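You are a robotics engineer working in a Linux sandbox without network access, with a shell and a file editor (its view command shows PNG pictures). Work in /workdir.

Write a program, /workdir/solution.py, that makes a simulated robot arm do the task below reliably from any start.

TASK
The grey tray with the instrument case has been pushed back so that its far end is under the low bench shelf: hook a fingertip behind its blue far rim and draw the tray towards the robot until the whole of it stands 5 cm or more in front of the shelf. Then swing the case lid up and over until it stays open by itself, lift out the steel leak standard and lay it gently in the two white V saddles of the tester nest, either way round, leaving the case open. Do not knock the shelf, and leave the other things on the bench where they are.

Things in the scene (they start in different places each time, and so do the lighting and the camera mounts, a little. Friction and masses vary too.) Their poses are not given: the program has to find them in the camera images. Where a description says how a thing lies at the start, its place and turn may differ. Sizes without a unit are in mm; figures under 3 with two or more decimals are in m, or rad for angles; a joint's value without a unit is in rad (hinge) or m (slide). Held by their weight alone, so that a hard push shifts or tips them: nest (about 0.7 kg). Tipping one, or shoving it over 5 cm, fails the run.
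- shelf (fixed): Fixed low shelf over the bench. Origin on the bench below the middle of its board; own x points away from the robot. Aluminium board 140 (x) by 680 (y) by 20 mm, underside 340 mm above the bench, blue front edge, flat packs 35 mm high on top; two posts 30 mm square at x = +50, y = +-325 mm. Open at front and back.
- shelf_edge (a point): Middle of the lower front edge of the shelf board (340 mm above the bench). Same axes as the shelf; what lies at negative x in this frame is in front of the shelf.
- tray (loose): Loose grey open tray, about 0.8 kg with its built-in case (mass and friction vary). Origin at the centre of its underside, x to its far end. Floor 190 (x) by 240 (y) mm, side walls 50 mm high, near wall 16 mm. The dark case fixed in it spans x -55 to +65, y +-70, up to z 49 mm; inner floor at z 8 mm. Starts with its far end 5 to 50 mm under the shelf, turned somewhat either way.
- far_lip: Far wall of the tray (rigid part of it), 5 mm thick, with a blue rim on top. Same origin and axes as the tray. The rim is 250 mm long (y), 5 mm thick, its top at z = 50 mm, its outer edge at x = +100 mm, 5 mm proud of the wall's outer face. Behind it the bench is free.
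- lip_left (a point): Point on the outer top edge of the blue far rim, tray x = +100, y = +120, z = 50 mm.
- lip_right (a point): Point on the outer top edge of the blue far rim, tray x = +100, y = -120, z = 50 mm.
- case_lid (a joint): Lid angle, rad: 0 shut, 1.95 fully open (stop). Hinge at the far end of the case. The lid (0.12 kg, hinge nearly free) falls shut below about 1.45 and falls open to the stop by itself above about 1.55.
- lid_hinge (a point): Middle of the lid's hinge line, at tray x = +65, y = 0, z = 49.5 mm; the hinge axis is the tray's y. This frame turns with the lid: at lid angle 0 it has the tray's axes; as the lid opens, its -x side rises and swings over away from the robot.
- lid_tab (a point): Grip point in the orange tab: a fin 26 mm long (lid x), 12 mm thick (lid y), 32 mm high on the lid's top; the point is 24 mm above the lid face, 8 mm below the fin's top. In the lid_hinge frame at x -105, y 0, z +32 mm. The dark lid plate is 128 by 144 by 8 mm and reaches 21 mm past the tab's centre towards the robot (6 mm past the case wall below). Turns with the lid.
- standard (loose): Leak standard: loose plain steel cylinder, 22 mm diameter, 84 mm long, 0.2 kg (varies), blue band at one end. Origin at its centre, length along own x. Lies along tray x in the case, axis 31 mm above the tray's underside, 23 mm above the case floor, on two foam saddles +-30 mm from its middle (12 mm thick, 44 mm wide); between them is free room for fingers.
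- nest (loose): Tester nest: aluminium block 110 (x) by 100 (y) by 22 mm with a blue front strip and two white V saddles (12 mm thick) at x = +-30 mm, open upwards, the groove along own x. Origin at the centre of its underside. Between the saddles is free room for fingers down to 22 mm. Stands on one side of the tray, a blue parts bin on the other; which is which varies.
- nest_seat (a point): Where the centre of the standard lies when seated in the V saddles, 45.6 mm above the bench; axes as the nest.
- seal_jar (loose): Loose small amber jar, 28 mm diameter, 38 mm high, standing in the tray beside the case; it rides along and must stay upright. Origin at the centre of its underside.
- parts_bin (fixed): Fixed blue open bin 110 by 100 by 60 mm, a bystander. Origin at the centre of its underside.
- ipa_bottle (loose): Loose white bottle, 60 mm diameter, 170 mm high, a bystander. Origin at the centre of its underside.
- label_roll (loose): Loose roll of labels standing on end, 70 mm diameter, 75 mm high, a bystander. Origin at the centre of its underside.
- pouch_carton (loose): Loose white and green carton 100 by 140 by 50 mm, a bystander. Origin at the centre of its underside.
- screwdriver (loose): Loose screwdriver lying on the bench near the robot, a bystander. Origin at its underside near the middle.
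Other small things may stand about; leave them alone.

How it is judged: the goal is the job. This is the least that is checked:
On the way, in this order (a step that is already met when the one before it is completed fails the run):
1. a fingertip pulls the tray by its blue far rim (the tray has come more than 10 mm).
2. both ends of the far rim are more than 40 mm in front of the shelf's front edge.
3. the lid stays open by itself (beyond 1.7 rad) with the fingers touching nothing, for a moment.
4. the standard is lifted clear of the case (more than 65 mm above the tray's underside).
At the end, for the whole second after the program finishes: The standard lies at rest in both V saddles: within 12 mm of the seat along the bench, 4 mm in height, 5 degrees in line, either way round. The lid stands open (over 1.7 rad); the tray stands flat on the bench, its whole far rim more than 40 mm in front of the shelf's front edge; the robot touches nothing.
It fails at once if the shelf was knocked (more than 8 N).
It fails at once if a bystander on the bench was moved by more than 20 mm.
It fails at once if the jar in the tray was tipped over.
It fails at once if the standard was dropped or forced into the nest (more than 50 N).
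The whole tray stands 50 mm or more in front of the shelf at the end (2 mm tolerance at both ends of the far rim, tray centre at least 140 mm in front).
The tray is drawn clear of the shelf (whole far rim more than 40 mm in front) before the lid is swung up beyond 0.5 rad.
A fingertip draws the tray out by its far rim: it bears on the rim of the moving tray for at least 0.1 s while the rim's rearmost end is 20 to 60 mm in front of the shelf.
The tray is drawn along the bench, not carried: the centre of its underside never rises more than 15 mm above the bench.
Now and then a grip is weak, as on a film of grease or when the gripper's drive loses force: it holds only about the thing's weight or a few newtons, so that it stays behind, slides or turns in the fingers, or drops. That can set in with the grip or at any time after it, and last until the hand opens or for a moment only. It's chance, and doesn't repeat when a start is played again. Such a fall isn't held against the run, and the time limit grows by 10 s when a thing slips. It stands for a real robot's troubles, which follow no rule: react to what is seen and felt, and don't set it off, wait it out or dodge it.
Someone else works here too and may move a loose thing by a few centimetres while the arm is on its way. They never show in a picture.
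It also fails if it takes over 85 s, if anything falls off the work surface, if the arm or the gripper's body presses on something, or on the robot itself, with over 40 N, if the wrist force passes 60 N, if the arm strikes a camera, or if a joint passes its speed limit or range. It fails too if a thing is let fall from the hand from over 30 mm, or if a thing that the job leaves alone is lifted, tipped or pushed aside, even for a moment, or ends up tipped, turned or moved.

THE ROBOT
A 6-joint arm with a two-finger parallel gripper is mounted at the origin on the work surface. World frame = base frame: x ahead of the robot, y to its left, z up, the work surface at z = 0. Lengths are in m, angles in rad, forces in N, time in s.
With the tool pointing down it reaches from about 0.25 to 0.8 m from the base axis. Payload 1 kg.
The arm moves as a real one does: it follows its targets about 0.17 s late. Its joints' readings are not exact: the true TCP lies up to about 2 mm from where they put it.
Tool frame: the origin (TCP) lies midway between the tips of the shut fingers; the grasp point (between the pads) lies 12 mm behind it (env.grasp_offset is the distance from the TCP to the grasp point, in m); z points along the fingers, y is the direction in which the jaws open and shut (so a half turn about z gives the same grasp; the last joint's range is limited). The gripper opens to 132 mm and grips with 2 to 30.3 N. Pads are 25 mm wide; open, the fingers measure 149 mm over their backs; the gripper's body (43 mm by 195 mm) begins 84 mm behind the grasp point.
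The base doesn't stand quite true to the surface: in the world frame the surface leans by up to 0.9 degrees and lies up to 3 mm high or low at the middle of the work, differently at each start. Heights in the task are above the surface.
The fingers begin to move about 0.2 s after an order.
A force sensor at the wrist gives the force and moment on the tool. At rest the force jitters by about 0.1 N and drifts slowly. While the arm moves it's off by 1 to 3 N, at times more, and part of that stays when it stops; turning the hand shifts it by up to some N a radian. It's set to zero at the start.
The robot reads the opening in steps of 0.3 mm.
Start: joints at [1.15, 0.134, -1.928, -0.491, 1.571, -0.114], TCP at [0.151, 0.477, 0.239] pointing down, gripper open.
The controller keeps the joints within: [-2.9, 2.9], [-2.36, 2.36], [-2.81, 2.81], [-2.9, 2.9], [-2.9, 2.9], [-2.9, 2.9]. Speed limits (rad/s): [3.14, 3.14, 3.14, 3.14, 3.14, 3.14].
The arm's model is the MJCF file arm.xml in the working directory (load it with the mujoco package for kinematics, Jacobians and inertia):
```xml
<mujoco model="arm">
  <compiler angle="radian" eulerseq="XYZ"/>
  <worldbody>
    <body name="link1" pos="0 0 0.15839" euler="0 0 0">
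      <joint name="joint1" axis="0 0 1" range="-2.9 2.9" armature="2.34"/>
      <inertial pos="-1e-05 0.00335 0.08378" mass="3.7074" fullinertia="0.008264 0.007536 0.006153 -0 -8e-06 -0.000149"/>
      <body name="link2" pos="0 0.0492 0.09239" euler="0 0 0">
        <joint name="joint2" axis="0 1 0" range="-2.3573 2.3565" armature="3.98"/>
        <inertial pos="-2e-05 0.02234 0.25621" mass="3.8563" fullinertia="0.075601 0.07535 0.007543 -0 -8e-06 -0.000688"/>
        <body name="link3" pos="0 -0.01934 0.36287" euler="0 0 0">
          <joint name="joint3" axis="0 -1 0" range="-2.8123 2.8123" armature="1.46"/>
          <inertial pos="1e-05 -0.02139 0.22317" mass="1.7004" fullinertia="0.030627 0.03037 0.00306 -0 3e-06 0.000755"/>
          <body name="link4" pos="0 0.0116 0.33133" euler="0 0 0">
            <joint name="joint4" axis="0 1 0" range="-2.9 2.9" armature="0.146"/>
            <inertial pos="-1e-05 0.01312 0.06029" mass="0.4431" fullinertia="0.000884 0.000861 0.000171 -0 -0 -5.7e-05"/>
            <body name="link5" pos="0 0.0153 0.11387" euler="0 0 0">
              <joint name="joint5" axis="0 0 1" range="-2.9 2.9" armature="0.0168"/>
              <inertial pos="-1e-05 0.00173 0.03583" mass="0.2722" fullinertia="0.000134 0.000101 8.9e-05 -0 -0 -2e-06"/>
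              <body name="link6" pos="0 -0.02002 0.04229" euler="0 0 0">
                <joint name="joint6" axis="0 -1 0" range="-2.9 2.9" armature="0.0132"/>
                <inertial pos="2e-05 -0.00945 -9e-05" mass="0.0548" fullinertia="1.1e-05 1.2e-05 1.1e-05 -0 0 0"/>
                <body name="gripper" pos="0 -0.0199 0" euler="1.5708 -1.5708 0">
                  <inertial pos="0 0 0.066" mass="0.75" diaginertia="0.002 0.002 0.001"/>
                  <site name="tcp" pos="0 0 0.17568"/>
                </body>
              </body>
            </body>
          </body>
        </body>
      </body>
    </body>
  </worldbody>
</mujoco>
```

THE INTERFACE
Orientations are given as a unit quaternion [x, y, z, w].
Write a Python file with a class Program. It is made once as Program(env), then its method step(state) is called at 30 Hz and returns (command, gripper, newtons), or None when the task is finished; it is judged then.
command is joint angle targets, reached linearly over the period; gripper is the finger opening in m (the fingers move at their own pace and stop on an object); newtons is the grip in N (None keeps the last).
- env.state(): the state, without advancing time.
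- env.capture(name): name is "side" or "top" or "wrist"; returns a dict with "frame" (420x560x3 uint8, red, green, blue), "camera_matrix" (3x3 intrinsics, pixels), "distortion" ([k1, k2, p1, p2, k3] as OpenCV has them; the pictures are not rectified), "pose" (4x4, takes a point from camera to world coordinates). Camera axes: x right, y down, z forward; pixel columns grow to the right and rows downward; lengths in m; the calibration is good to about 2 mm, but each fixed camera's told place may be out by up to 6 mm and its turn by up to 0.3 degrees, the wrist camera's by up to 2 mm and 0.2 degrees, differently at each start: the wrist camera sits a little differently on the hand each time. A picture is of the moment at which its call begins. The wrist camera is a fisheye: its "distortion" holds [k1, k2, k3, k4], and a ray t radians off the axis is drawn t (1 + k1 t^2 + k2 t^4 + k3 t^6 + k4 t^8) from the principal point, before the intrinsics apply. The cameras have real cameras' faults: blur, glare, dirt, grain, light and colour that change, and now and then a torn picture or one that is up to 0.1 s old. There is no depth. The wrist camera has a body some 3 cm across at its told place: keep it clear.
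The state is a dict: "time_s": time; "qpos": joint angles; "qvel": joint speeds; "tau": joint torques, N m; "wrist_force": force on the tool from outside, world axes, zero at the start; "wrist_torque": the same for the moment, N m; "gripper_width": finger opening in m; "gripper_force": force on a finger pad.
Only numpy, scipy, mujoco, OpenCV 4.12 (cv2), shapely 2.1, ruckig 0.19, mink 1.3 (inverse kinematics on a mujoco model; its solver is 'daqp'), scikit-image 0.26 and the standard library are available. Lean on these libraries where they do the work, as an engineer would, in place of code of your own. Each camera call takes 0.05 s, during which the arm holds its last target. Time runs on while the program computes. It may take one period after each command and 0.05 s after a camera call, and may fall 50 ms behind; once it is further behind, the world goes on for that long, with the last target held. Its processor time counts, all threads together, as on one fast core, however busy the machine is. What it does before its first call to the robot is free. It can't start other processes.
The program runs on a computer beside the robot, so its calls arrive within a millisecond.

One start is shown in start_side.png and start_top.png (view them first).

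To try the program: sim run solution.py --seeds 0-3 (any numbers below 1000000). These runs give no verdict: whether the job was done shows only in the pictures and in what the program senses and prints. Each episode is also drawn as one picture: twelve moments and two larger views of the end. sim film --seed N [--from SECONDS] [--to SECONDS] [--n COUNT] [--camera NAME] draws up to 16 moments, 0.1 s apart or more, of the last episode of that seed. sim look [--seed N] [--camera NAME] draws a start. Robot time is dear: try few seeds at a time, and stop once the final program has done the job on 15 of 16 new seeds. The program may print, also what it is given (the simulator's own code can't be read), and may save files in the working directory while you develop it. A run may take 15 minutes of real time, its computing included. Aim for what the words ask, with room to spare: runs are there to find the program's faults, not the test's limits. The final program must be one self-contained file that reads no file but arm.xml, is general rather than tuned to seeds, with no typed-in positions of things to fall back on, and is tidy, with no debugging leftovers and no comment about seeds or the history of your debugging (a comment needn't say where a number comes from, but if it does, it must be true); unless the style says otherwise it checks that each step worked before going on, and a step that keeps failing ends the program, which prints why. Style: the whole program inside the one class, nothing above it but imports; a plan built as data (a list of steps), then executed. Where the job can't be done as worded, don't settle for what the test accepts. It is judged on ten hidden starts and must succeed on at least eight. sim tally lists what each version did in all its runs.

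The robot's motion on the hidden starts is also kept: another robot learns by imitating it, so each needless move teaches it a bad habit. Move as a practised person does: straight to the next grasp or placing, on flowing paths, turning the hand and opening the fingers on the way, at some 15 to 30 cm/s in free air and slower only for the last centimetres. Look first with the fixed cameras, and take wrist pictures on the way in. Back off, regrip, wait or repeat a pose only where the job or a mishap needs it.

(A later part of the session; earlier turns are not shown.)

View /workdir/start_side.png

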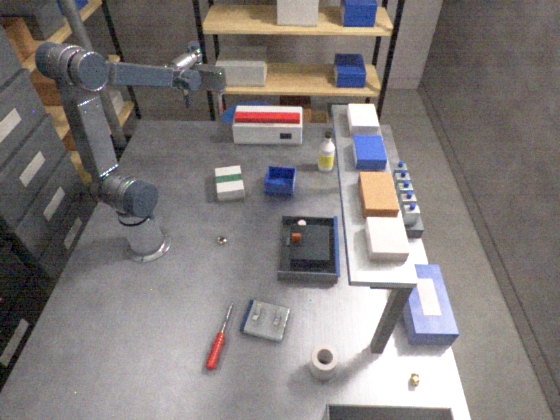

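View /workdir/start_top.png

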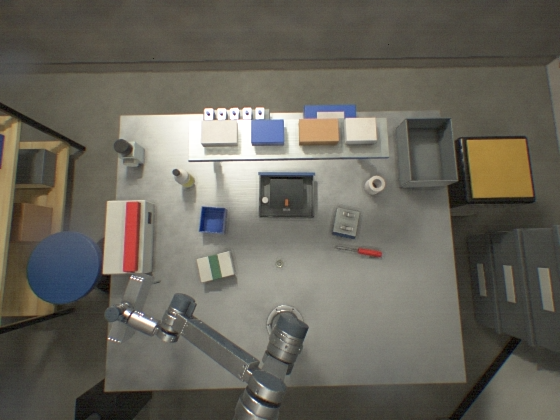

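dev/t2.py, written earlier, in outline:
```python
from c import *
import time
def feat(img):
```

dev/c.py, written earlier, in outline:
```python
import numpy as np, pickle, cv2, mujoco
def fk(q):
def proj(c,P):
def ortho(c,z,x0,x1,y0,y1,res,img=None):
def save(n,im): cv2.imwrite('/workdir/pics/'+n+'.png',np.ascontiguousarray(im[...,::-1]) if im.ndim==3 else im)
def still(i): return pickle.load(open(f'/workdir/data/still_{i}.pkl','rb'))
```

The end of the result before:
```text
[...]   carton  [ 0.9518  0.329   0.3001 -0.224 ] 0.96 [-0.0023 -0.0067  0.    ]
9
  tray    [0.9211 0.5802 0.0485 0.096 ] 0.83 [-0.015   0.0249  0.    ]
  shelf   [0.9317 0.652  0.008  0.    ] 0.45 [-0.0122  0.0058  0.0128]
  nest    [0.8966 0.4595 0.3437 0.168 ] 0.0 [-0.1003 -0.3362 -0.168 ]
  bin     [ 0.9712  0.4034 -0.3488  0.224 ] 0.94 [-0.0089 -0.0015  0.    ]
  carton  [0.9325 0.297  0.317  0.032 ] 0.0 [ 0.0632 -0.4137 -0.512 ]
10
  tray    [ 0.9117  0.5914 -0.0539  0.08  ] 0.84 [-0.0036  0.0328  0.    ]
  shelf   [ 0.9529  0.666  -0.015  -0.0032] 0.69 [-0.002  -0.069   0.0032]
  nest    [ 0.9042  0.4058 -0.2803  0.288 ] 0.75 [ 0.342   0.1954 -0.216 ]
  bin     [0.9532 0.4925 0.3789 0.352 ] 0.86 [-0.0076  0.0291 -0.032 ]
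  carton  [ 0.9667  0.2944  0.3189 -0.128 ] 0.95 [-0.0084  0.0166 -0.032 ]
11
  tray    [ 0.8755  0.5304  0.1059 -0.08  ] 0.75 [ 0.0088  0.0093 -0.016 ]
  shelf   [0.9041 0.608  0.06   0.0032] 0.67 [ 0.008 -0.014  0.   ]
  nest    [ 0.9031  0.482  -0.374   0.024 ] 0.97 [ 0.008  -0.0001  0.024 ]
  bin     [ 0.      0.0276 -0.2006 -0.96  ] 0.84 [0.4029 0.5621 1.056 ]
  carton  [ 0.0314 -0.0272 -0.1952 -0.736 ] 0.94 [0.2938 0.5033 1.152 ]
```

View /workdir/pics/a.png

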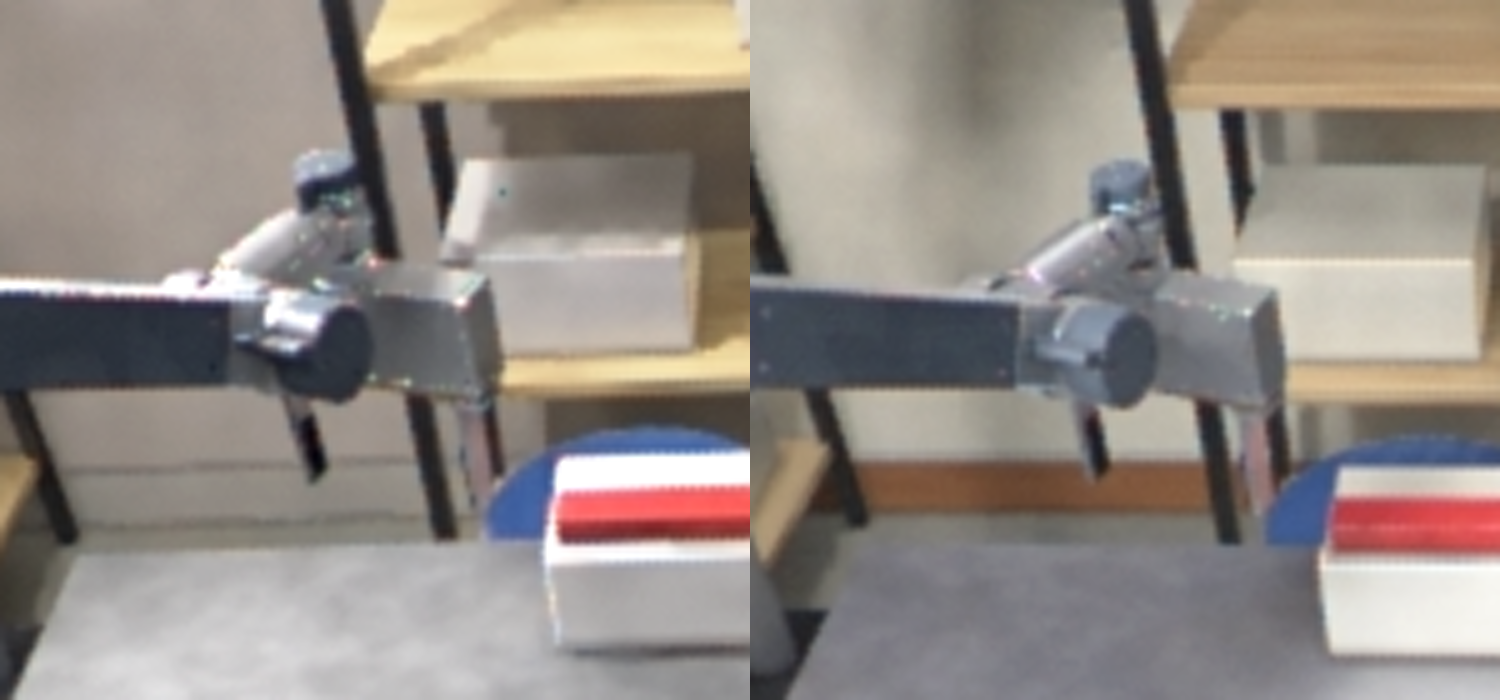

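```bash
cd /workdir/dev; cat > v0.py <<'E'
from collections import deque
import cv2, mink, mujoco, pickle, time
import numpy as np
from scipy.spatial.transform import Rotation
import sys; sys.path.insert(0,'/workdir/dev')
import t2
class Program:
    TICK=1/120
    def __init__(self, env):
        self.env=env
        self.model=mujoco.MjModel.from_xml_path('arm.xml');self.data=mujoco.MjData(self.model)
        self.ik=mink.Configuration(self.model);self.task=mink.FrameTask('tcp','site',1.0,0.3)
        self.limits=[mink.ConfigurationLimit(self.model)]
        self.kernel=np.hanning(38)[1:-1];self.kernel/=self.kernel.sum()
        self.run=self.main();self.open=.132;self.N=10;self.log=[];self.pics=[];self.ph='start';self.last=0
    def step(self,s):
        self.s=s
        try: next(self.run)
        except StopIteration:
            f='/workdir/data/run_%d.pkl'%time.time_ns();pickle.dump(dict(log=self.log,pics=self.pics),open(f,'wb'));print(f);return None
        p=self.kernel@np.array(self.trail)
        R=Rotation.from_euler('ZYX',[p[3],-p[4],np.pi]).as_matrix()
        self.task.set_target(mink.SE3.from_rotation_and_translation(mink.SO3.from_matrix(R),p[:3]+R[:,2]*.012))
        for _ in range(3): self.ik.integrate_inplace(mink.solve_ik(self.ik,[self.task],1.,'daqp',1e-6,limits=self.limits),1.)
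        self.log.append(dict(s,ref=p,cmd=self.ik.q.copy(),hand=self.hand(),ph=self.ph))
        if s['time_s']-self.last>.3 and self.ph not in('pull',):
            self.last=s['time_s'];self.cap('wrist')
        return self.ik.q.copy(),self.open,self.N
    def cap(self,n):
        st=self.env.state();c=self.env.capture(n);self.pics.append(dict(c,name=n,st=st,ph=self.ph,tray=getattr(self,'tray',None),nest=getattr(self,'nest',None)));return c
    def hand(self):
        self.data.qpos[:]=self.s['qpos'];mujoco.mj_kinematics(self.model,self.data);R=self.data.site_xmat[0].reshape(3,3)
        return np.r_[self.data.site_xpos[0]-.012*R[:,2],np.arctan2(R[0,1],-R[1,1]),np.arcsin(R[2,0])]
    def at(self,f,x,y,z,t):
        c,s=np.cos(f[3]),np.sin(f[3]);return np.array([f[0]+c*x-s*y,f[1]+s*x+c*y,f[2]+z,f[3],t])
    def go(self,g,v,stop=None):
        while True:
            while self.clock<self.env.state()['time_s']+1/30-1e-4:
                d=g-self.trail[-1];n=max(np.linalg.norm(d[:3]),.2*np.abs(d[3:]).max())
                self.trail.append(self.trail[-1]+d*min(1,v*self.TICK/max(n,1e-9)));self.clock+=self.TICK
                if n<=v*self.TICK:return
            yield
            if stop and stop(): 
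                self.trail.extend([self.hand()]*36);return
    def wait(self,T):
        e=self.clock+T
        while self.clock<e:
            while self.clock<self.env.state()['time_s']+1/30-1e-4: self.trail.append(self.trail[-1]);self.clock+=self.TICK
            yield
    def main(self):
        self.ik.update(self.s['qpos']);self.trail=deque([self.hand()]*36,36)
        cs=[self.cap('top') for _ in range(3)];self.cap('side');F=t2.feat(np.median([c['frame'] for c in cs],0));o={}
        for name,ctr,half,ya in (('tray',(.55,0),(.1,.16),.3),('shelf',(.65,0),(.08,.12),.04),('nest',(.47,0),(.12,.42),.5)):
            b=t2.search(cs[0],F,name,ctr,half,np.linspace(-ya,ya,11))
            b=t2.search(cs[0],F,name,b[1:3],(.008,.008),b[3]+np.linspace(-ya,ya,11)/5,.002);o[name]=np.array([b[1],b[2],0,b[3]]);print(name,b)
        self.clock=self.env.state()['time_s'];T=self.tray=o['tray'];N=self.nest=o['nest'];at=self.at;go=self.go
        self.ph='approach';self.open=.07
        yield from go(at(T,-.02,0,.145,.43),.27)
        yield from go(at(T,.132,0,.088,.43),.18)
        yield from go(at(T,.132,0,.051,.43),.08)
        self.ph='pull'
        yield from go(at(T,.105,0,.051,.43),.05)
        T=self.tray=np.array([o['shelf'][0]-.195,T[1]*.7,0,0])
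        yield from go(at(T,.113,0,.051,.43),.1)
        yield from self.wait(.3)
        self.ph='totab'
        yield from go(at(T,.118,0,.092,.4),.12);self.open=.045
        yield from go(at(T,-.04,0,.11,.17),.18)
        yield from go(at(T,-.04,0,.0835,.17),.08)
        yield from self.wait(.3);self.open=0;self.N=8
        yield from self.wait(.8);print('tab',self.s['gripper_width']);self.ph='swing'
        for a in np.linspace(0,1.68,25):
            x,z=.065-.105*np.cos(a)+.034*np.sin(a),.0495+.105*np.sin(a)+.034*np.cos(a)
            yield from go(at(T,x,0,z,.17-.04*a),.11)
        yield from self.wait(.3);self.open=.05;self.ph='release'
        yield from self.wait(.5)
        yield from go(at(T,x-.008,0,.2,.26),.1);self.ph='tostd'
        yield from go(at(T,.02,0,.19,.26),.18)
        self.cap('top');self.cap('side')
        yield from go(at(T,.0,0,.08,.26),.16)
        yield from go(at(T,.005,0,.031,.26),.07)
        yield from self.wait(.3);self.open=0;self.N=25
        yield from self.wait(.8);print('std',self.s['gripper_width']);self.ph='lift'
        yield from go(at(T,.005,0,.11,.26),.1);self.ph='carry'
        yield from go(at(N,0,0,.1,.26),.22);self.ph='place'
        yield from go(at(N,0,0,.062,.26),.08)
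        yield from self.wait(.4);f0=self.s['wrist_force'][2]
        yield from go(at(N,0,0,.034,.26),.02,lambda:self.s['wrist_force'][2]-f0>2.5)
        yield from self.wait(.2);self.open=.05;self.ph='let'
        yield from self.wait(.6)
        yield from go(at(N,-.01,0,.12,.26),.12)
        yield from self.wait(.5);self.cap('top');self.cap('side')
E
cat > run.sh <<'E'
#!/bin/bash
# run.sh prog seeds
cd /workdir; sim run $1 --seeds $2 > dev/last.txt 2>&1
awk '/^seed/{s=$2;sub(":","",s)} /data\/run_/{system("mv "$1" /workdir/data/s"s".pkl");next} {print}' dev/last.txt
E
chmod +x run.sh; time ./run.sh dev/v0.py 0-2
```

```text
seed 0: ran (22.53 s)
  peaks (forces smoothed over 0.04 s; joint_speed as a share of its limit): {'wrist_N': 9.12, 'joint_speed': 0.28}
  printed:
    tray [0.8767 0.5584 0.0606 0.048 ]
    shelf [ 0.933   0.626   0.016  -0.0032]
    nest [ 0.8967  0.4468 -0.271  -0.06  ]
    tab 0.012024
    std 0.021376
seed 1: ran (21.85 s)
  peaks (forces smoothed over 0.04 s; joint_speed as a share of its limit): {'wrist_N': 8.04, 'joint_speed': 0.25}
  printed:
    tray [ 0.9195  0.582   0.02   -0.024 ]
    shelf [0.9522 0.662  0.026  0.0032]
    nest [ 0.9144  0.4386  0.288  -0.16  ]
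    tab 0.012358
    std 0.021376
seed 2: ran (21.92 s, 0.08 s of it while the program computed)
  peaks (forces smoothed over 0.04 s; joint_speed as a share of its limit): {'wrist_N': 19.51, 'joint_speed': 0.27}; upsets: ['nest was moved 19 mm at 16.9 s']
  printed:
    tray [ 0.9013  0.5626 -0.0459 -0.108 ]
    shelf [ 0.8677  0.6354 -0.0699 -0.008 ]
    nest [ 0.7928  0.4963  0.311  -0.2   ]
    tab 0.012024
    std 0.021376
seed 0 drawn, picture: /workdir/pics/film_15_0.png
seed 1 drawn, picture: /workdir/pics/film_15_1.png
seed 2 drawn, picture: /workdir/pics/film_15_2.png
3 run

real	0m35.579s
user	0m0.044s
sys	0m0.005s
```

View /workdir/pics/film_15_0.png

```bash
cd /workdir/dev; cat >> c.py <<'E'
def run(i): return pickle.load(open(f'/workdir/data/s{i}.pkl','rb'))
def lab(im,t):
    im=np.ascontiguousarray(im);cv2.putText(im,t,(4,16),0,.5,(255,255,0),1);return im
def gam(im): 
    g=np.log(.45)/np.log(np.clip(np.median(im[:320])/255,.03,.45));return (255*(im/255)**g).astype(np.uint8)
E
python -c "
from c import *
d=run(0);w=[p for p in d['pics'] if p['name']=='wrist'];print(len(w))
save('a',tile([lab(gam(p['frame'][:350]),'%s %.1f'%(p['ph'],p['st']['time_s'])) for p in [w[int(k)] for k in np.linspace(3,len(w)-1,15)]],3))
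L=d['log'];print(np.diff([l['time_s'] for l in L])[:30])
import matplotlib
"
```

View /workdir/pics/a.png

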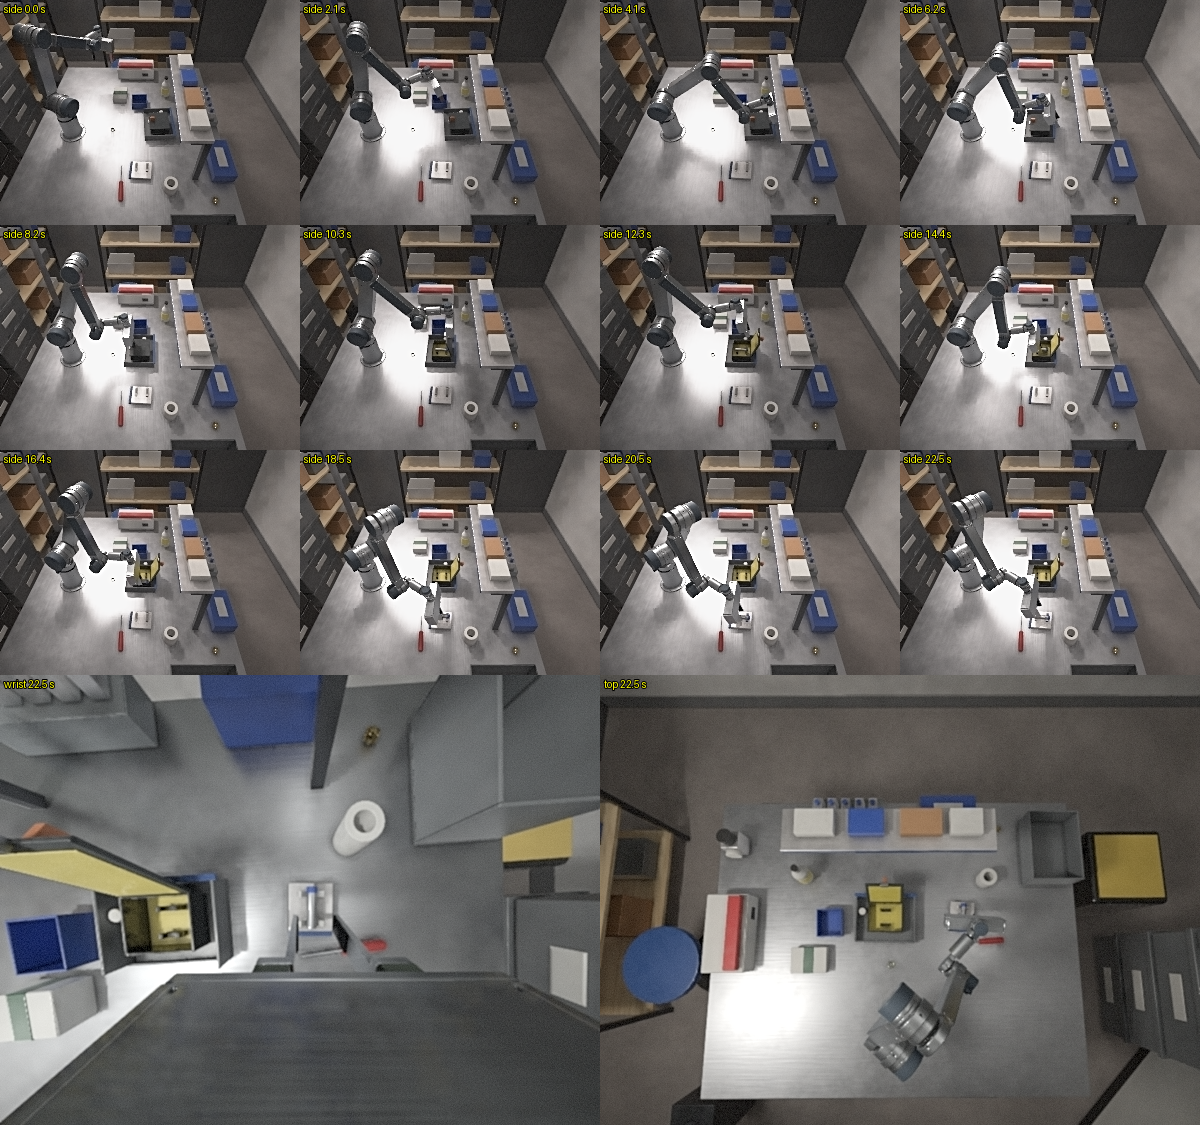

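```text
60
[0.2333 0.0334 0.0333 0.0333 0.0834 0.0333 0.0333 0.0334 0.0333 0.0333 0.0334 0.0333 0.0833 0.0334 0.0333 0.0333 0.0334 0.0333 0.0333 0.0334 0.0833 0.0333
 0.0334 0.0333 0.0333 0.0334 0.0333 0.0333 0.0834 0.0333]
Traceback (most recent call last):
  File "<string>", line 6, in <module>
    import matplotlib
ModuleNotFoundError: No module named 'matplotlib'
```

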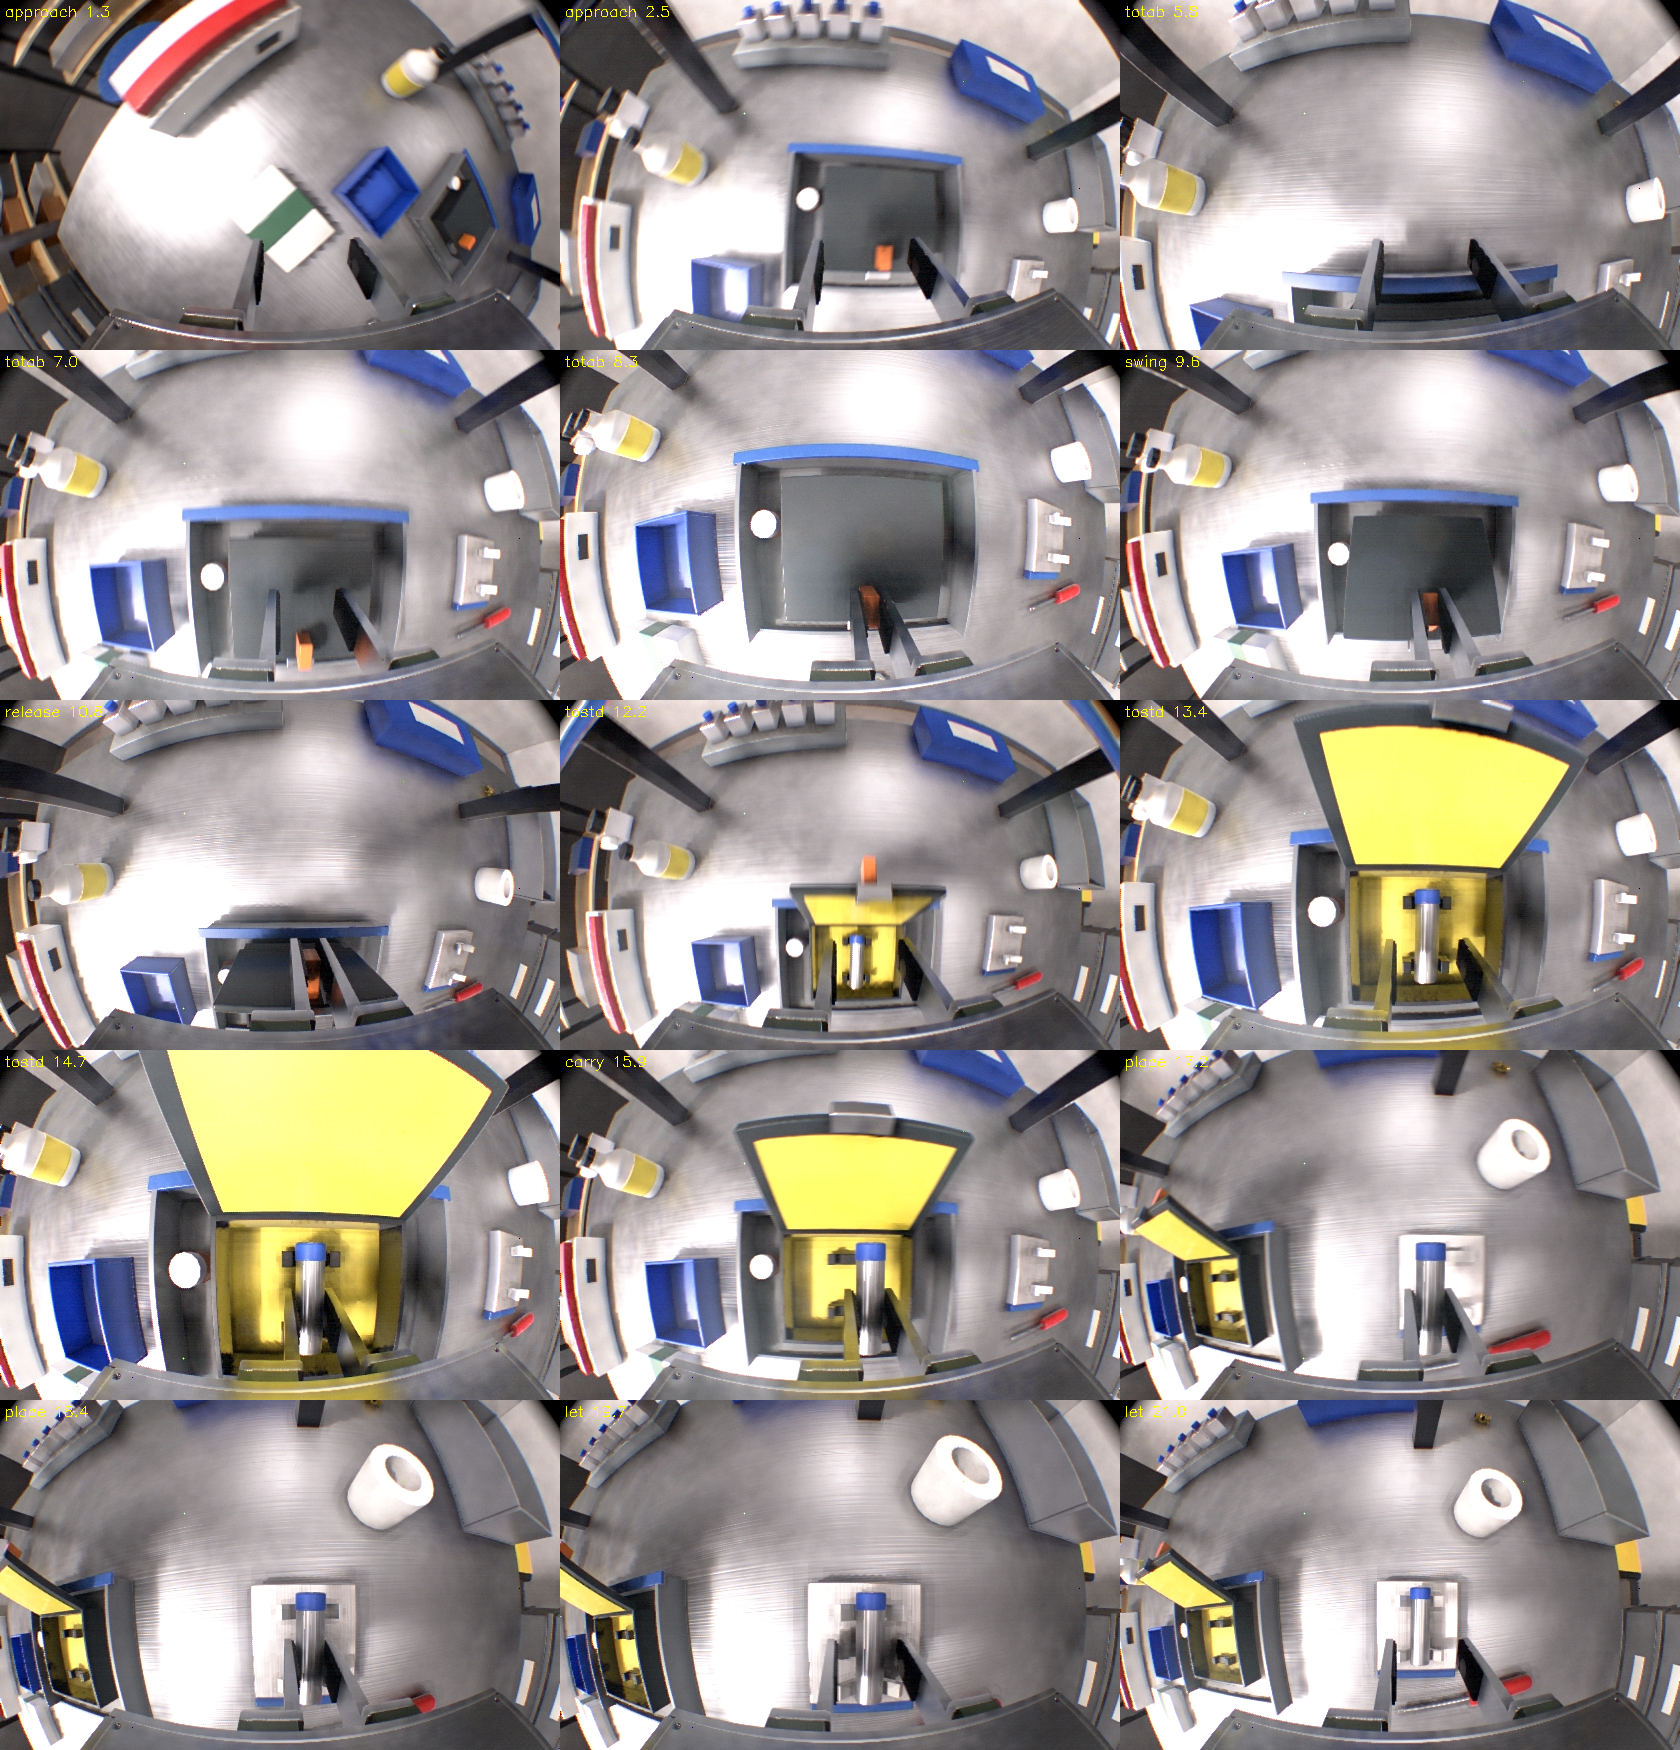

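```bash
cd /workdir/dev; python -c "
from c import *
d=run(0);L=d['log']
np.set_printoptions(precision=2)
for l in L[:60:2]: print('%.2f'%l['time_s'],l['qvel'],(l['ref']-l['hand'])[:3]*1e3)
for l in L[60::5]: print('%.2f %-8s'%(l['time_s'],l['ph']),l['hand'][:3]*1e3,((l['ref']-l['hand'])[:3]*1e3).round(1),l['wrist_force'].round(1),l['wrist_torque'],'%.1f %.1f'%(l['gripper_width']*1e3,l['gripper_force']))
"
python -c "
from c import *
ims=[]
for s in range(3):
  w=[p for p in run(s)['pics'] if p['name']=='wrist']
  for ph,k,o,z in (('totab',-1,'tray',.05),('tostd',-7,'tray',.031),('carry',-1,'nest',.022),('let',-1,'nest',.022)):
    p=[q for q in w if q['ph']==ph][k];c=p[o];h=.14 if o=='tray' else .1
    ims.append(ortho(p,z,c[0]-h,c[0]+h,c[1]-h,c[1]+h,h/210,gam(p['frame']))[:420,:420])
save('a',tile(ims,4))"
```

View /workdir/pics/a.png

```text
0.00 [ 0. -0. -0. -0. -0. -0.] [ 0.03 -0.03 -0.01]
0.27 [-0.  0. -0.  0. -0. -0.] [ 1.19 -1.27 -0.32]
0.33 [-0. -0.  0.  0.  0. -0.] [ 6.28 -6.74 -1.69]
0.45 [-0.05 -0.04 -0.08 -0.08 -0.   -0.  ] [ 24.14 -25.94  -6.72]
0.52 [-0.28 -0.17 -0.35 -0.36 -0.    0.03] [ 32.57 -35.86  -9.49]
0.58 [-0.48 -0.28 -0.59 -0.45  0.01  0.04] [ 35.15 -39.16 -10.29]
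0.65 [-0.54 -0.28 -0.61 -0.49  0.02  0.03] [ 35.7  -38.84  -9.67]
0.77 [-0.42 -0.18 -0.41 -0.34  0.02  0.01] [ 37.17 -39.52  -9.56]
0.83 [-0.55 -0.19 -0.48 -0.58  0.02  0.  ] [ 39.31 -42.96 -10.98]
0.90 [-0.67 -0.2  -0.57 -0.57  0.02 -0.  ] [ 37.61 -42.37 -11.23]
0.97 [-0.65 -0.15 -0.51 -0.55  0.03  0.  ] [ 36.36 -40.11 -10.12]
1.08 [-0.46 -0.06 -0.31 -0.37  0.03 -0.03] [ 37.13 -39.91  -9.65]
1.15 [-0.6  -0.03 -0.34 -0.61  0.03 -0.05] [ 39.14 -43.1  -11.01]
1.22 [-0.72  0.   -0.39 -0.61  0.03 -0.06] [ 37.38 -42.42 -11.32]
1.28 [-0.69 -0.   -0.35 -0.58  0.03 -0.06] [ 36.17 -40.32 -10.95]
1.40 [-0.48  0.07 -0.19 -0.39  0.03 -0.04] [ 36.75 -40.36 -12.6 ]
1.47 [-0.61  0.15 -0.19 -0.64  0.04 -0.06] [ 38.73 -43.39 -14.11]
1.53 [-0.71  0.24 -0.2  -0.65  0.04 -0.05] [ 36.95 -42.62 -14.47]
1.60 [-0.67  0.27 -0.16 -0.62  0.04 -0.04] [ 35.68 -40.67 -13.4 ]
1.72 [-0.46  0.23 -0.07 -0.41  0.03 -0.02] [ 36.52 -40.53 -12.69]
1.78 [-0.56  0.32 -0.03 -0.65  0.03 -0.  ] [ 38.57 -43.36 -13.98]
1.85 [-0.65  0.43  0.   -0.64  0.03  0.  ] [ 36.79 -42.52 -14.51]
1.92 [-0.61  0.44 -0.   -0.59  0.02  0.  ] [ 35.91 -40.52 -13.12]
2.03 [-0.4   0.33  0.05 -0.38  0.02  0.04] [ 39.04 -39.83 -10.21]
2.10 [-0.48  0.43  0.14 -0.58  0.    0.08] [ 41.42 -42.56 -11.28]
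2.17 [-0.55  0.54  0.22 -0.55 -0.    0.11] [ 39.59 -41.85 -12.05]
2.23 [-0.5   0.53  0.24 -0.5   0.    0.12] [ 37.99 -40.38 -11.39]
2.35 [-0.33  0.37  0.2  -0.3  -0.02  0.1 ] [ 38.75 -40.71 -10.72]
2.42 [-0.38  0.46  0.29 -0.43 -0.05  0.18] [ 40.77 -41.71 -11.75]
2.48 [-0.43  0.57  0.41 -0.38 -0.07  0.19] [ 38.3  -34.59 -12.49]
2.55 approach [517.48  82.94 151.88] [ 35.7 -22.4 -12.4] [ 5.3 -6.   2.9] [-0.2   0.01 -0.17] 70.1 0.0
2.77 approach [551.57  62.97 140.76] [ 38.   -0.9 -15. ] [ 6.1 -4.4  2. ] [-0.17  0.07 -0.17] 70.1 0.0
2.98 approach [590.97  62.4  127.55] [ 35.1   1.5 -15.5] [ 6.  -6.8  3.4] [-0.16  0.01 -0.13] 70.1 0.0
3.15 approach [618.75  62.26 117.3 ] [ 35.4   3.  -15.8] [ 6.  -5.8  2.7] [-0.16  0.03 -0.14] 70.1 0.0
3.37 approach [653.3   62.27 104.07] [ 33.3   4.5 -16.4] [ 4.3 -7.2  3.3] [-0.18  0.09 -0.16] 70.1 0.0
3.58 approach [685.51  63.55  89.61] [  4.7   3.4 -18.6] [ 6.  -6.2  3.1] [-0.16  0.   -0.13] 70.1 0.0
3.75 pull     [688.99  64.89  75.75] [  1.2   2.1 -18. ] [ 5.6 -6.   2.9] [-0.16  0.01 -0.15] 70.1 0.0
3.92 pull     [689.27  66.26  59.87] [-3.1  0.5 -8.8] [ 5.9 -5.9  2.1] [-0.12  0.03 -0.14] 70.1 0.0
4.08 pull     [688.4   66.63  53.95] [-10.5  -0.3  -2.9] [ 5.8 -6.3  3.4] [-0.15  0.02 -0.16] 70.1 0.0
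4.25 pull     [678.74  66.54  48.16] [-9.1 -0.6  2.8] [ 5.6 -6.6  3.2] [-0.17  0.04 -0.16] 70.1 0.0
4.42 pull     [670.59  66.46  49.67] [-11.4  -1.7   1.3] [ 5.  -5.6  3.1] [-0.16  0.03 -0.14] 70.1 0.0
4.58 pull     [660.85  66.36  51.23] [-17.6  -4.6  -0.2] [ 8.5 -6.4  2. ] [-0.18 -0.33 -0.1 ] 70.1 0.9
4.75 pull     [645.52  65.56  51.22] [-18.7  -7.   -0.2] [ 7.4 -6.6  3.4] [-0.11 -0.3  -0.15] 70.1 0.9
4.92 pull     [629.33  62.55  51.26] [-18.8  -7.2  -0.3] [ 8.2 -5.6  3. ] [-0.09 -0.31 -0.14] 70.1 0.9
5.08 pull     [613.03  59.27  51.3 ] [-18.9  -7.1  -0.3] [ 7.7 -5.9  1.8] [-0.1  -0.28 -0.16] 70.1 0.9
5.25 pull     [596.71  56.    51.33] [-18.9  -7.   -0.3] [ 7.7 -7.4  3.1] [-0.11 -0.31 -0.14] 70.1 0.9
5.42 pull     [580.39  52.73  51.36] [-19.   -6.9  -0.4] [ 7.4 -5.2  1.6] [-0.11 -0.3  -0.17] 70.1 0.9
5.58 pull     [564.08  49.46  51.39] [-17.3  -6.5  -0.4] [ 7.2 -5.9  3.3] [-0.1  -0.32 -0.15] 70.1 0.9
5.75 pull     [549.54  46.2   51.29] [-5.5 -3.8 -0.3] [ 7.3 -6.3  4.3] [-0.08 -0.32 -0.15] 70.1 1.0
5.97 totab    [544.63  43.54  51.36] [ 0.4 -1.1  8.4] [ 7.5 -5.3  3.1] [ 0.   -0.22 -0.15] 70.1 0.7
6.18 totab    [545.2   42.43  62.65] [ 2.3 -0.  22.1] [ 5.2 -6.5  3.9] [-0.17  0.   -0.16] 70.1 0.0
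6.35 totab    [546.38  42.3   79.29] [-16.1   0.1  14.8] [ 5.5 -6.6  3.5] [-0.16 -0.   -0.14] 70.1 0.0
6.57 totab    [529.03  42.59  95.26] [-37.4  -0.2   3.3] [ 5.2 -7.5  2.4] [-0.17 -0.05 -0.14] 45.8 0.0
6.73 totab    [497.79  42.38  98.31] [-36.    0.1   3.6] [ 5.2 -7.   2.8] [-0.18 -0.02 -0.13] 45.1 0.0
6.95 totab    [461.98  42.34 102.57] [-38.9   0.1   3.8] [ 6.  -6.3  2.6] [-0.2  -0.08 -0.13] 45.1 0.0
7.17 totab    [421.04  42.42 107.63] [-28.5   0.   -1. ] [ 5.6 -5.1  3.5] [-0.18 -0.05 -0.11] 45.1 0.0
7.33 totab    [399.37  42.43 107.84] [ -8.4   0.  -13.5] [ 6.  -6.7  2.1] [-0.2  -0.08 -0.11] 45.1 0.0
7.55 totab    [392.55  42.4   95.95] [ -1.5   0.  -12.3] [ 6.5 -6.   1.6] [-0.19 -0.13 -0.1 ] 45.1 0.0
7.77 totab    [390.88  42.34  83.99] [ 0.1  0.1 -0.5] [ 5.9 -6.1  1. ] [-0.2  -0.11 -0.11] 45.1 0.0
7.93 totab    [391.35  42.32  84.1 ] [-0.3  0.1 -0.6] [ 6.2 -6.   1.3] [-0.2  -0.12 -0.1 ] 45.1 0.0
8.15 totab    [391.22  42.48  83.87] [-0.2 -0.1 -0.4] [ 5.3 -5.2  2.5] [ 0.07 -0.04 -0.02] 12.0 8.0
8.32 totab    [391.22  42.49  83.84] [-0.2 -0.1 -0.3] [ 4.7 -5.1  4. ] [ 0.06  0.04 -0.03] 12.0 8.0
8.53 swing    [391.22  42.49  83.82] [-0.2 -0.1 -0.2] [ 3.8 -5.2  5.8] [ 0.07  0.15 -0.04] 12.0 8.0
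8.75 swing    [391.2   42.49  83.75] [ 4.9 -0.1 12.3] [ 5.2 -5.3  9.9] [ 0.06 -0.26 -0.03] 12.0 8.0
8.92 swing    [390.34  42.36  87.93] [14.2  0.1 23. ] [ 5.6 -6.1 -0.7] [-0.07  0.03 -0.06] 12.0 8.0
9.13 swing    [399.81  41.91 105.25] [18.9  0.5 22.8] [ 3.6 -6.2  0.3] [-0.03  0.43 -0.07] 12.0 8.0
9.35 swing    [416.29  41.12 123.73] [19.8  1.3 18.2] [ 4.7 -6.   0.3] [-0.02  0.33 -0.07] 12.0 8.0
9.52 swing    [427.73  40.56 132.65] [23.4  1.9 17.5] [ 2.8 -5.8 -0. ] [-0.07  0.39 -0.09] 12.0 8.0
9.73 swing    [448.56  39.8  145.97] [23.7  2.6 11.1] [ 6.4 -7.3 -3.3] [-0.26 -0.06 -0.09] 12.0 8.0
9.90 swing    [466.94  39.79 154.49] [22.3  2.6  5. ] [ 2.6 -6.8  2.4] [-0.3   0.35 -0.11] 12.0 8.0
10.12 swing    [488.85  39.61 159.49] [22.6  2.8 -0.9] [ 3.9 -9.7  7.2] [-0.71  0.34 -0.14] 12.0 8.0
10.33 swing    [513.63  39.31 159.77] [19.3  3.1 -6.5] [ 5.9 -9.8  7.6] [-0.69 -0.07 -0.12] 12.0 8.0
10.50 swing    [530.15  39.09 156.65] [11.   3.3 -6.4] [  6.9 -10.3   9.2] [-0.75 -0.28 -0.14] 12.0 8.0
10.72 release  [541.92  38.93 152.69] [-0.7  3.5 -2.5] [  7.8 -10.1   8.9] [-0.77 -0.49 -0.12] 12.0 8.0
10.93 release  [541.21  39.73 150.49] [ 0.   2.7 -0.3] [ 5.9 -6.9 -0.2] [-0.21 -0.12 -0.09] 23.4 0.0
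11.10 release  [541.01  41.41 149.85] [0.2 1.  0.3] [ 5.9 -6.8  0.5] [-0.23 -0.15 -0.09] 48.4 0.0
11.32 release  [540.87  42.2  149.77] [-0.4  0.2  5. ] [ 5.7 -6.7  0.5] [-0.23 -0.17 -0.1 ] 50.1 0.1
11.48 release  [541.2   42.4  152.16] [-3.2  0.  18.2] [ 6.3 -6.2 -0.8] [-0.22 -0.17 -0.09] 50.1 0.1
11.70 tostd    [538.2   42.83 170.2 ] [-3.8 -0.4 21.4] [ 5.6 -7.3  1.4] [-0.19 -0.13 -0.11] 50.1 0.0
11.92 tostd    [533.08  43.4  192.7 ] [-22.9  -1.    4.5] [ 6.9 -6.6  2.6] [-0.18 -0.09 -0.11] 50.1 0.0
12.08 tostd    [515.01  44.1  197.02] [-34.6  -1.7  -3.4] [ 6.8 -6.1  1.5] [-0.19 -0.08 -0.13] 50.1 0.0
12.40 tostd    [475.31  44.15 193.69] [-28.5  -1.7 -26.6] [ 5.8 -5.7  2.4] [-0.21 -0.18 -0.12] 50.1 0.0
12.62 tostd    [449.2   43.93 170.82] [ -8.6  -1.5 -37.9] [ 5.3 -5.9  3.9] [-0.19 -0.06 -0.13] 50.1 0.0
12.83 tostd    [441.49  43.84 133.06] [ -7.1  -1.4 -34.2] [ 4.6 -6.1  2.4] [-0.2  -0.04 -0.12] 50.1 0.0
13.00 tostd    [438.49  43.82 110.39] [ -6.9  -1.4 -33. ] [ 6.2 -7.5  2.6] [-0.17 -0.07 -0.12] 50.1 0.0
13.22 tostd    [432.78  43.77  79.84] [  0.1  -1.3 -18.1] [ 5.5 -6.5  2.2] [-0.17 -0.05 -0.14] 50.1 0.0
13.38 tostd    [431.48  43.82  66.08] [  2.6  -1.4 -16. ] [ 6.  -6.3  1.3] [-0.17 -0.04 -0.13] 50.1 0.0
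13.60 tostd    [433.72  43.59  51.96] [  1.8  -1.2 -16.6] [ 5.7 -6.1  1.6] [-0.18 -0.07 -0.12] 50.1 0.0
13.82 tostd    [434.9   43.26  35.94] [ 1.1 -0.8 -4.9] [ 5.5 -6.8  1.6] [-0.2  -0.07 -0.11] 50.1 0.0
13.98 tostd    [435.72  42.8   32.08] [ 0.3 -0.4 -1.1] [ 5.5 -6.2  2.5] [-0.16 -0.06 -0.11] 50.1 0.0
14.20 tostd    [436.08  42.52  31.54] [-0.1 -0.1 -0.5] [ 5.8 -6.   2. ] [-0.18 -0.04 -0.12] 31.4 0.0
14.42 tostd    [436.15  42.53  31.44] [-0.1 -0.1 -0.4] [ 4.5 -5.9  5. ] [-0.2   0.04 -0.13] 21.4 25.0
14.58 tostd    [436.15  42.53  31.41] [-0.1 -0.1 -0.4] [ 4.1 -6.   6.3] [-0.19  0.06 -0.13] 21.4 25.0
14.80 lift     [436.33  42.53  31.41] [-0.3 -0.1 -0.2] [ 3.7 -6.3  6.8] [-0.17  0.09 -0.12] 21.4 25.0
14.97 lift     [436.34  42.53  31.4 ] [-0.3 -0.1  8.5] [ 3.5 -6.3  7.6] [-0.18  0.07 -0.11] 21.4 25.0
15.18 lift     [436.37  42.52  38.07] [-0.4 -0.1 23.3] [ 5.8 -5.5 -1.2] [-0.18  0.08 -0.14] 21.4 25.0
15.40 lift     [437.75  42.48  62.23] [-1.8 -0.  20.9] [ 6.  -6.6  0.8] [-0.18  0.04 -0.12] 21.4 25.0
15.57 carry    [437.1   42.5   77.74] [-1.1 -0.1 22. ] [ 6.3 -6.8 -0.3] [-0.19  0.07 -0.12] 21.4 25.0
15.78 carry    [437.71  41.48  98.77] [ -0.9 -23.8  10.4] [ 6.5 -4.7 -0.8] [-0.09  0.09 -0.08] 21.4 25.0
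16.00 carry    [438.92  11.99 108.51] [ -0.4 -41.9  -0.8] [ 5.7 -6.9  0.9] [-0.25  0.04 -0.13] 21.4 25.0
16.17 carry    [438.05 -20.29 107.28] [  1.7 -46.2  -0.8] [ 5.3 -6.9 -0.4] [-0.17  0.07 -0.12] 21.4 25.0
16.38 carry    [439.2  -67.72 107.16] [  2.2 -46.4  -2.2] [ 4.9 -6.5 -0.2] [-0.12  0.05 -0.1 ] 21.4 25.0
16.55 carry    [ 440.58 -106.3   105.72] [  2.1 -44.5  -1.9] [ 5.1 -6.4 -0.7] [-0.2   0.06 -0.13] 21.4 25.0
16.77 carry    [ 441.72 -150.63  104.01] [  2.6 -47.8  -1.7] [ 4.8 -5.6 -0.1] [-0.11  0.09 -0.11] 21.4 25.0
16.98 place    [ 443.83 -201.48  102.95] [  2.1 -44.5  -2.2] [ 6.4 -7.4  0.2] [-0.25  0.05 -0.15] 21.4 25.0
17.15 place    [ 444.91 -236.69  101.33] [  1.9 -33.2  -5.5] [ 5.4 -5.8  1.1] [-0.21  0.06 -0.14] 21.4 25.0
17.37 place    [ 445.98 -267.91   95.63] [  0.8  -3.1 -16.6] [ 5.7 -7.2 -0.5] [-0.23  0.07 -0.14] 21.4 25.0
17.58 place    [ 446.1  -269.54   76.04] [  0.7  -1.5 -12.4] [ 6.1 -6.3 -1.1] [-0.19  0.08 -0.13] 21.4 25.0
17.75 place    [ 446.85 -270.19   66.45] [-0.  -0.8 -4.4] [ 5.7 -6.7 -0.5] [-0.18  0.04 -0.13] 21.4 25.0
17.97 place    [ 446.71 -270.81   62.07] [ 0.1 -0.2 -0.1] [ 5.8 -6.5 -0. ] [-0.16  0.04 -0.14] 21.4 25.0
18.13 place    [ 446.97 -271.14   62.42] [-0.1  0.1 -2.2] [ 5.9 -6.6  0.2] [-0.16  0.03 -0.12] 21.4 25.0
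18.35 place    [ 446.91 -271.11   60.27] [-0.1  0.1 -4.4] [ 6.1 -6.8  0.2] [-0.19  0.05 -0.13] 21.4 25.0
18.57 place    [ 446.75 -270.98   55.36] [ 0.1 -0.1 -3.8] [ 5.6 -6.4  0.1] [-0.17  0.06 -0.14] 21.4 25.0
18.73 place    [ 446.9  -271.1    52.36] [-0.1  0.1 -4.1] [ 5.9 -6.5  0.1] [-0.2   0.08 -0.12] 21.4 25.0
18.95 place    [ 446.84 -270.99   48.15] [-0.  -0.  -4.2] [ 6.1 -6.5 -0.3] [-0.18  0.05 -0.16] 21.4 25.0
19.17 place    [ 447.34 -271.75   44.23] [0. 0. 0.] [ 5.9 -8.3  2.5] [-0.44  0.   -0.17] 21.4 25.0
19.33 let      [ 447.31 -271.78   43.09] [0.  0.  1.1] [ 4.3 -6.6  4.2] [-0.2   0.11 -0.1 ] 21.4 25.0
19.55 let      [ 447.3  -271.69   42.99] [ 0.  -0.1  1.2] [ 6.2 -7.1  1.7] [-0.2  -0.09 -0.13] 22.4 0.0
19.72 let      [ 447.13 -271.48   43.01] [ 0.2 -0.3  1.2] [ 5.6 -6.6  2.2] [-0.19 -0.06 -0.15] 47.4 0.0
19.93 let      [ 447.45 -271.75   44.04] [-0.1  0.   0.2] [ 5.8 -6.5  1.8] [-0.19 -0.07 -0.12] 50.1 0.0
20.15 let      [ 447.49 -271.79   44.33] [-1.4  0.2  8.6] [ 6.1 -6.9  2.1] [-0.18 -0.06 -0.12] 50.1 0.0
20.32 let      [ 447.59 -272.4    51.92] [-4.2  1.1 20.5] [ 6.6 -6.6  1.4] [-0.19 -0.06 -0.14] 50.1 0.0
20.53 let      [ 444.62 -272.19   74.1 ] [-4.8  1.4 24.1] [ 5.9 -7.   1.4] [-0.18 -0.06 -0.12] 50.1 0.0
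20.75 let      [ 440.8  -271.88  102.31] [-3.8  1.4 16.5] [ 4.7 -6.8  1.2] [-0.2  -0.05 -0.11] 50.1 0.0
20.92 let      [ 438.46 -271.32  115.97] [-1.6  0.9  4. ] [ 5.2 -7.1  1.2] [-0.18 -0.07 -0.14] 50.1 0.0
```

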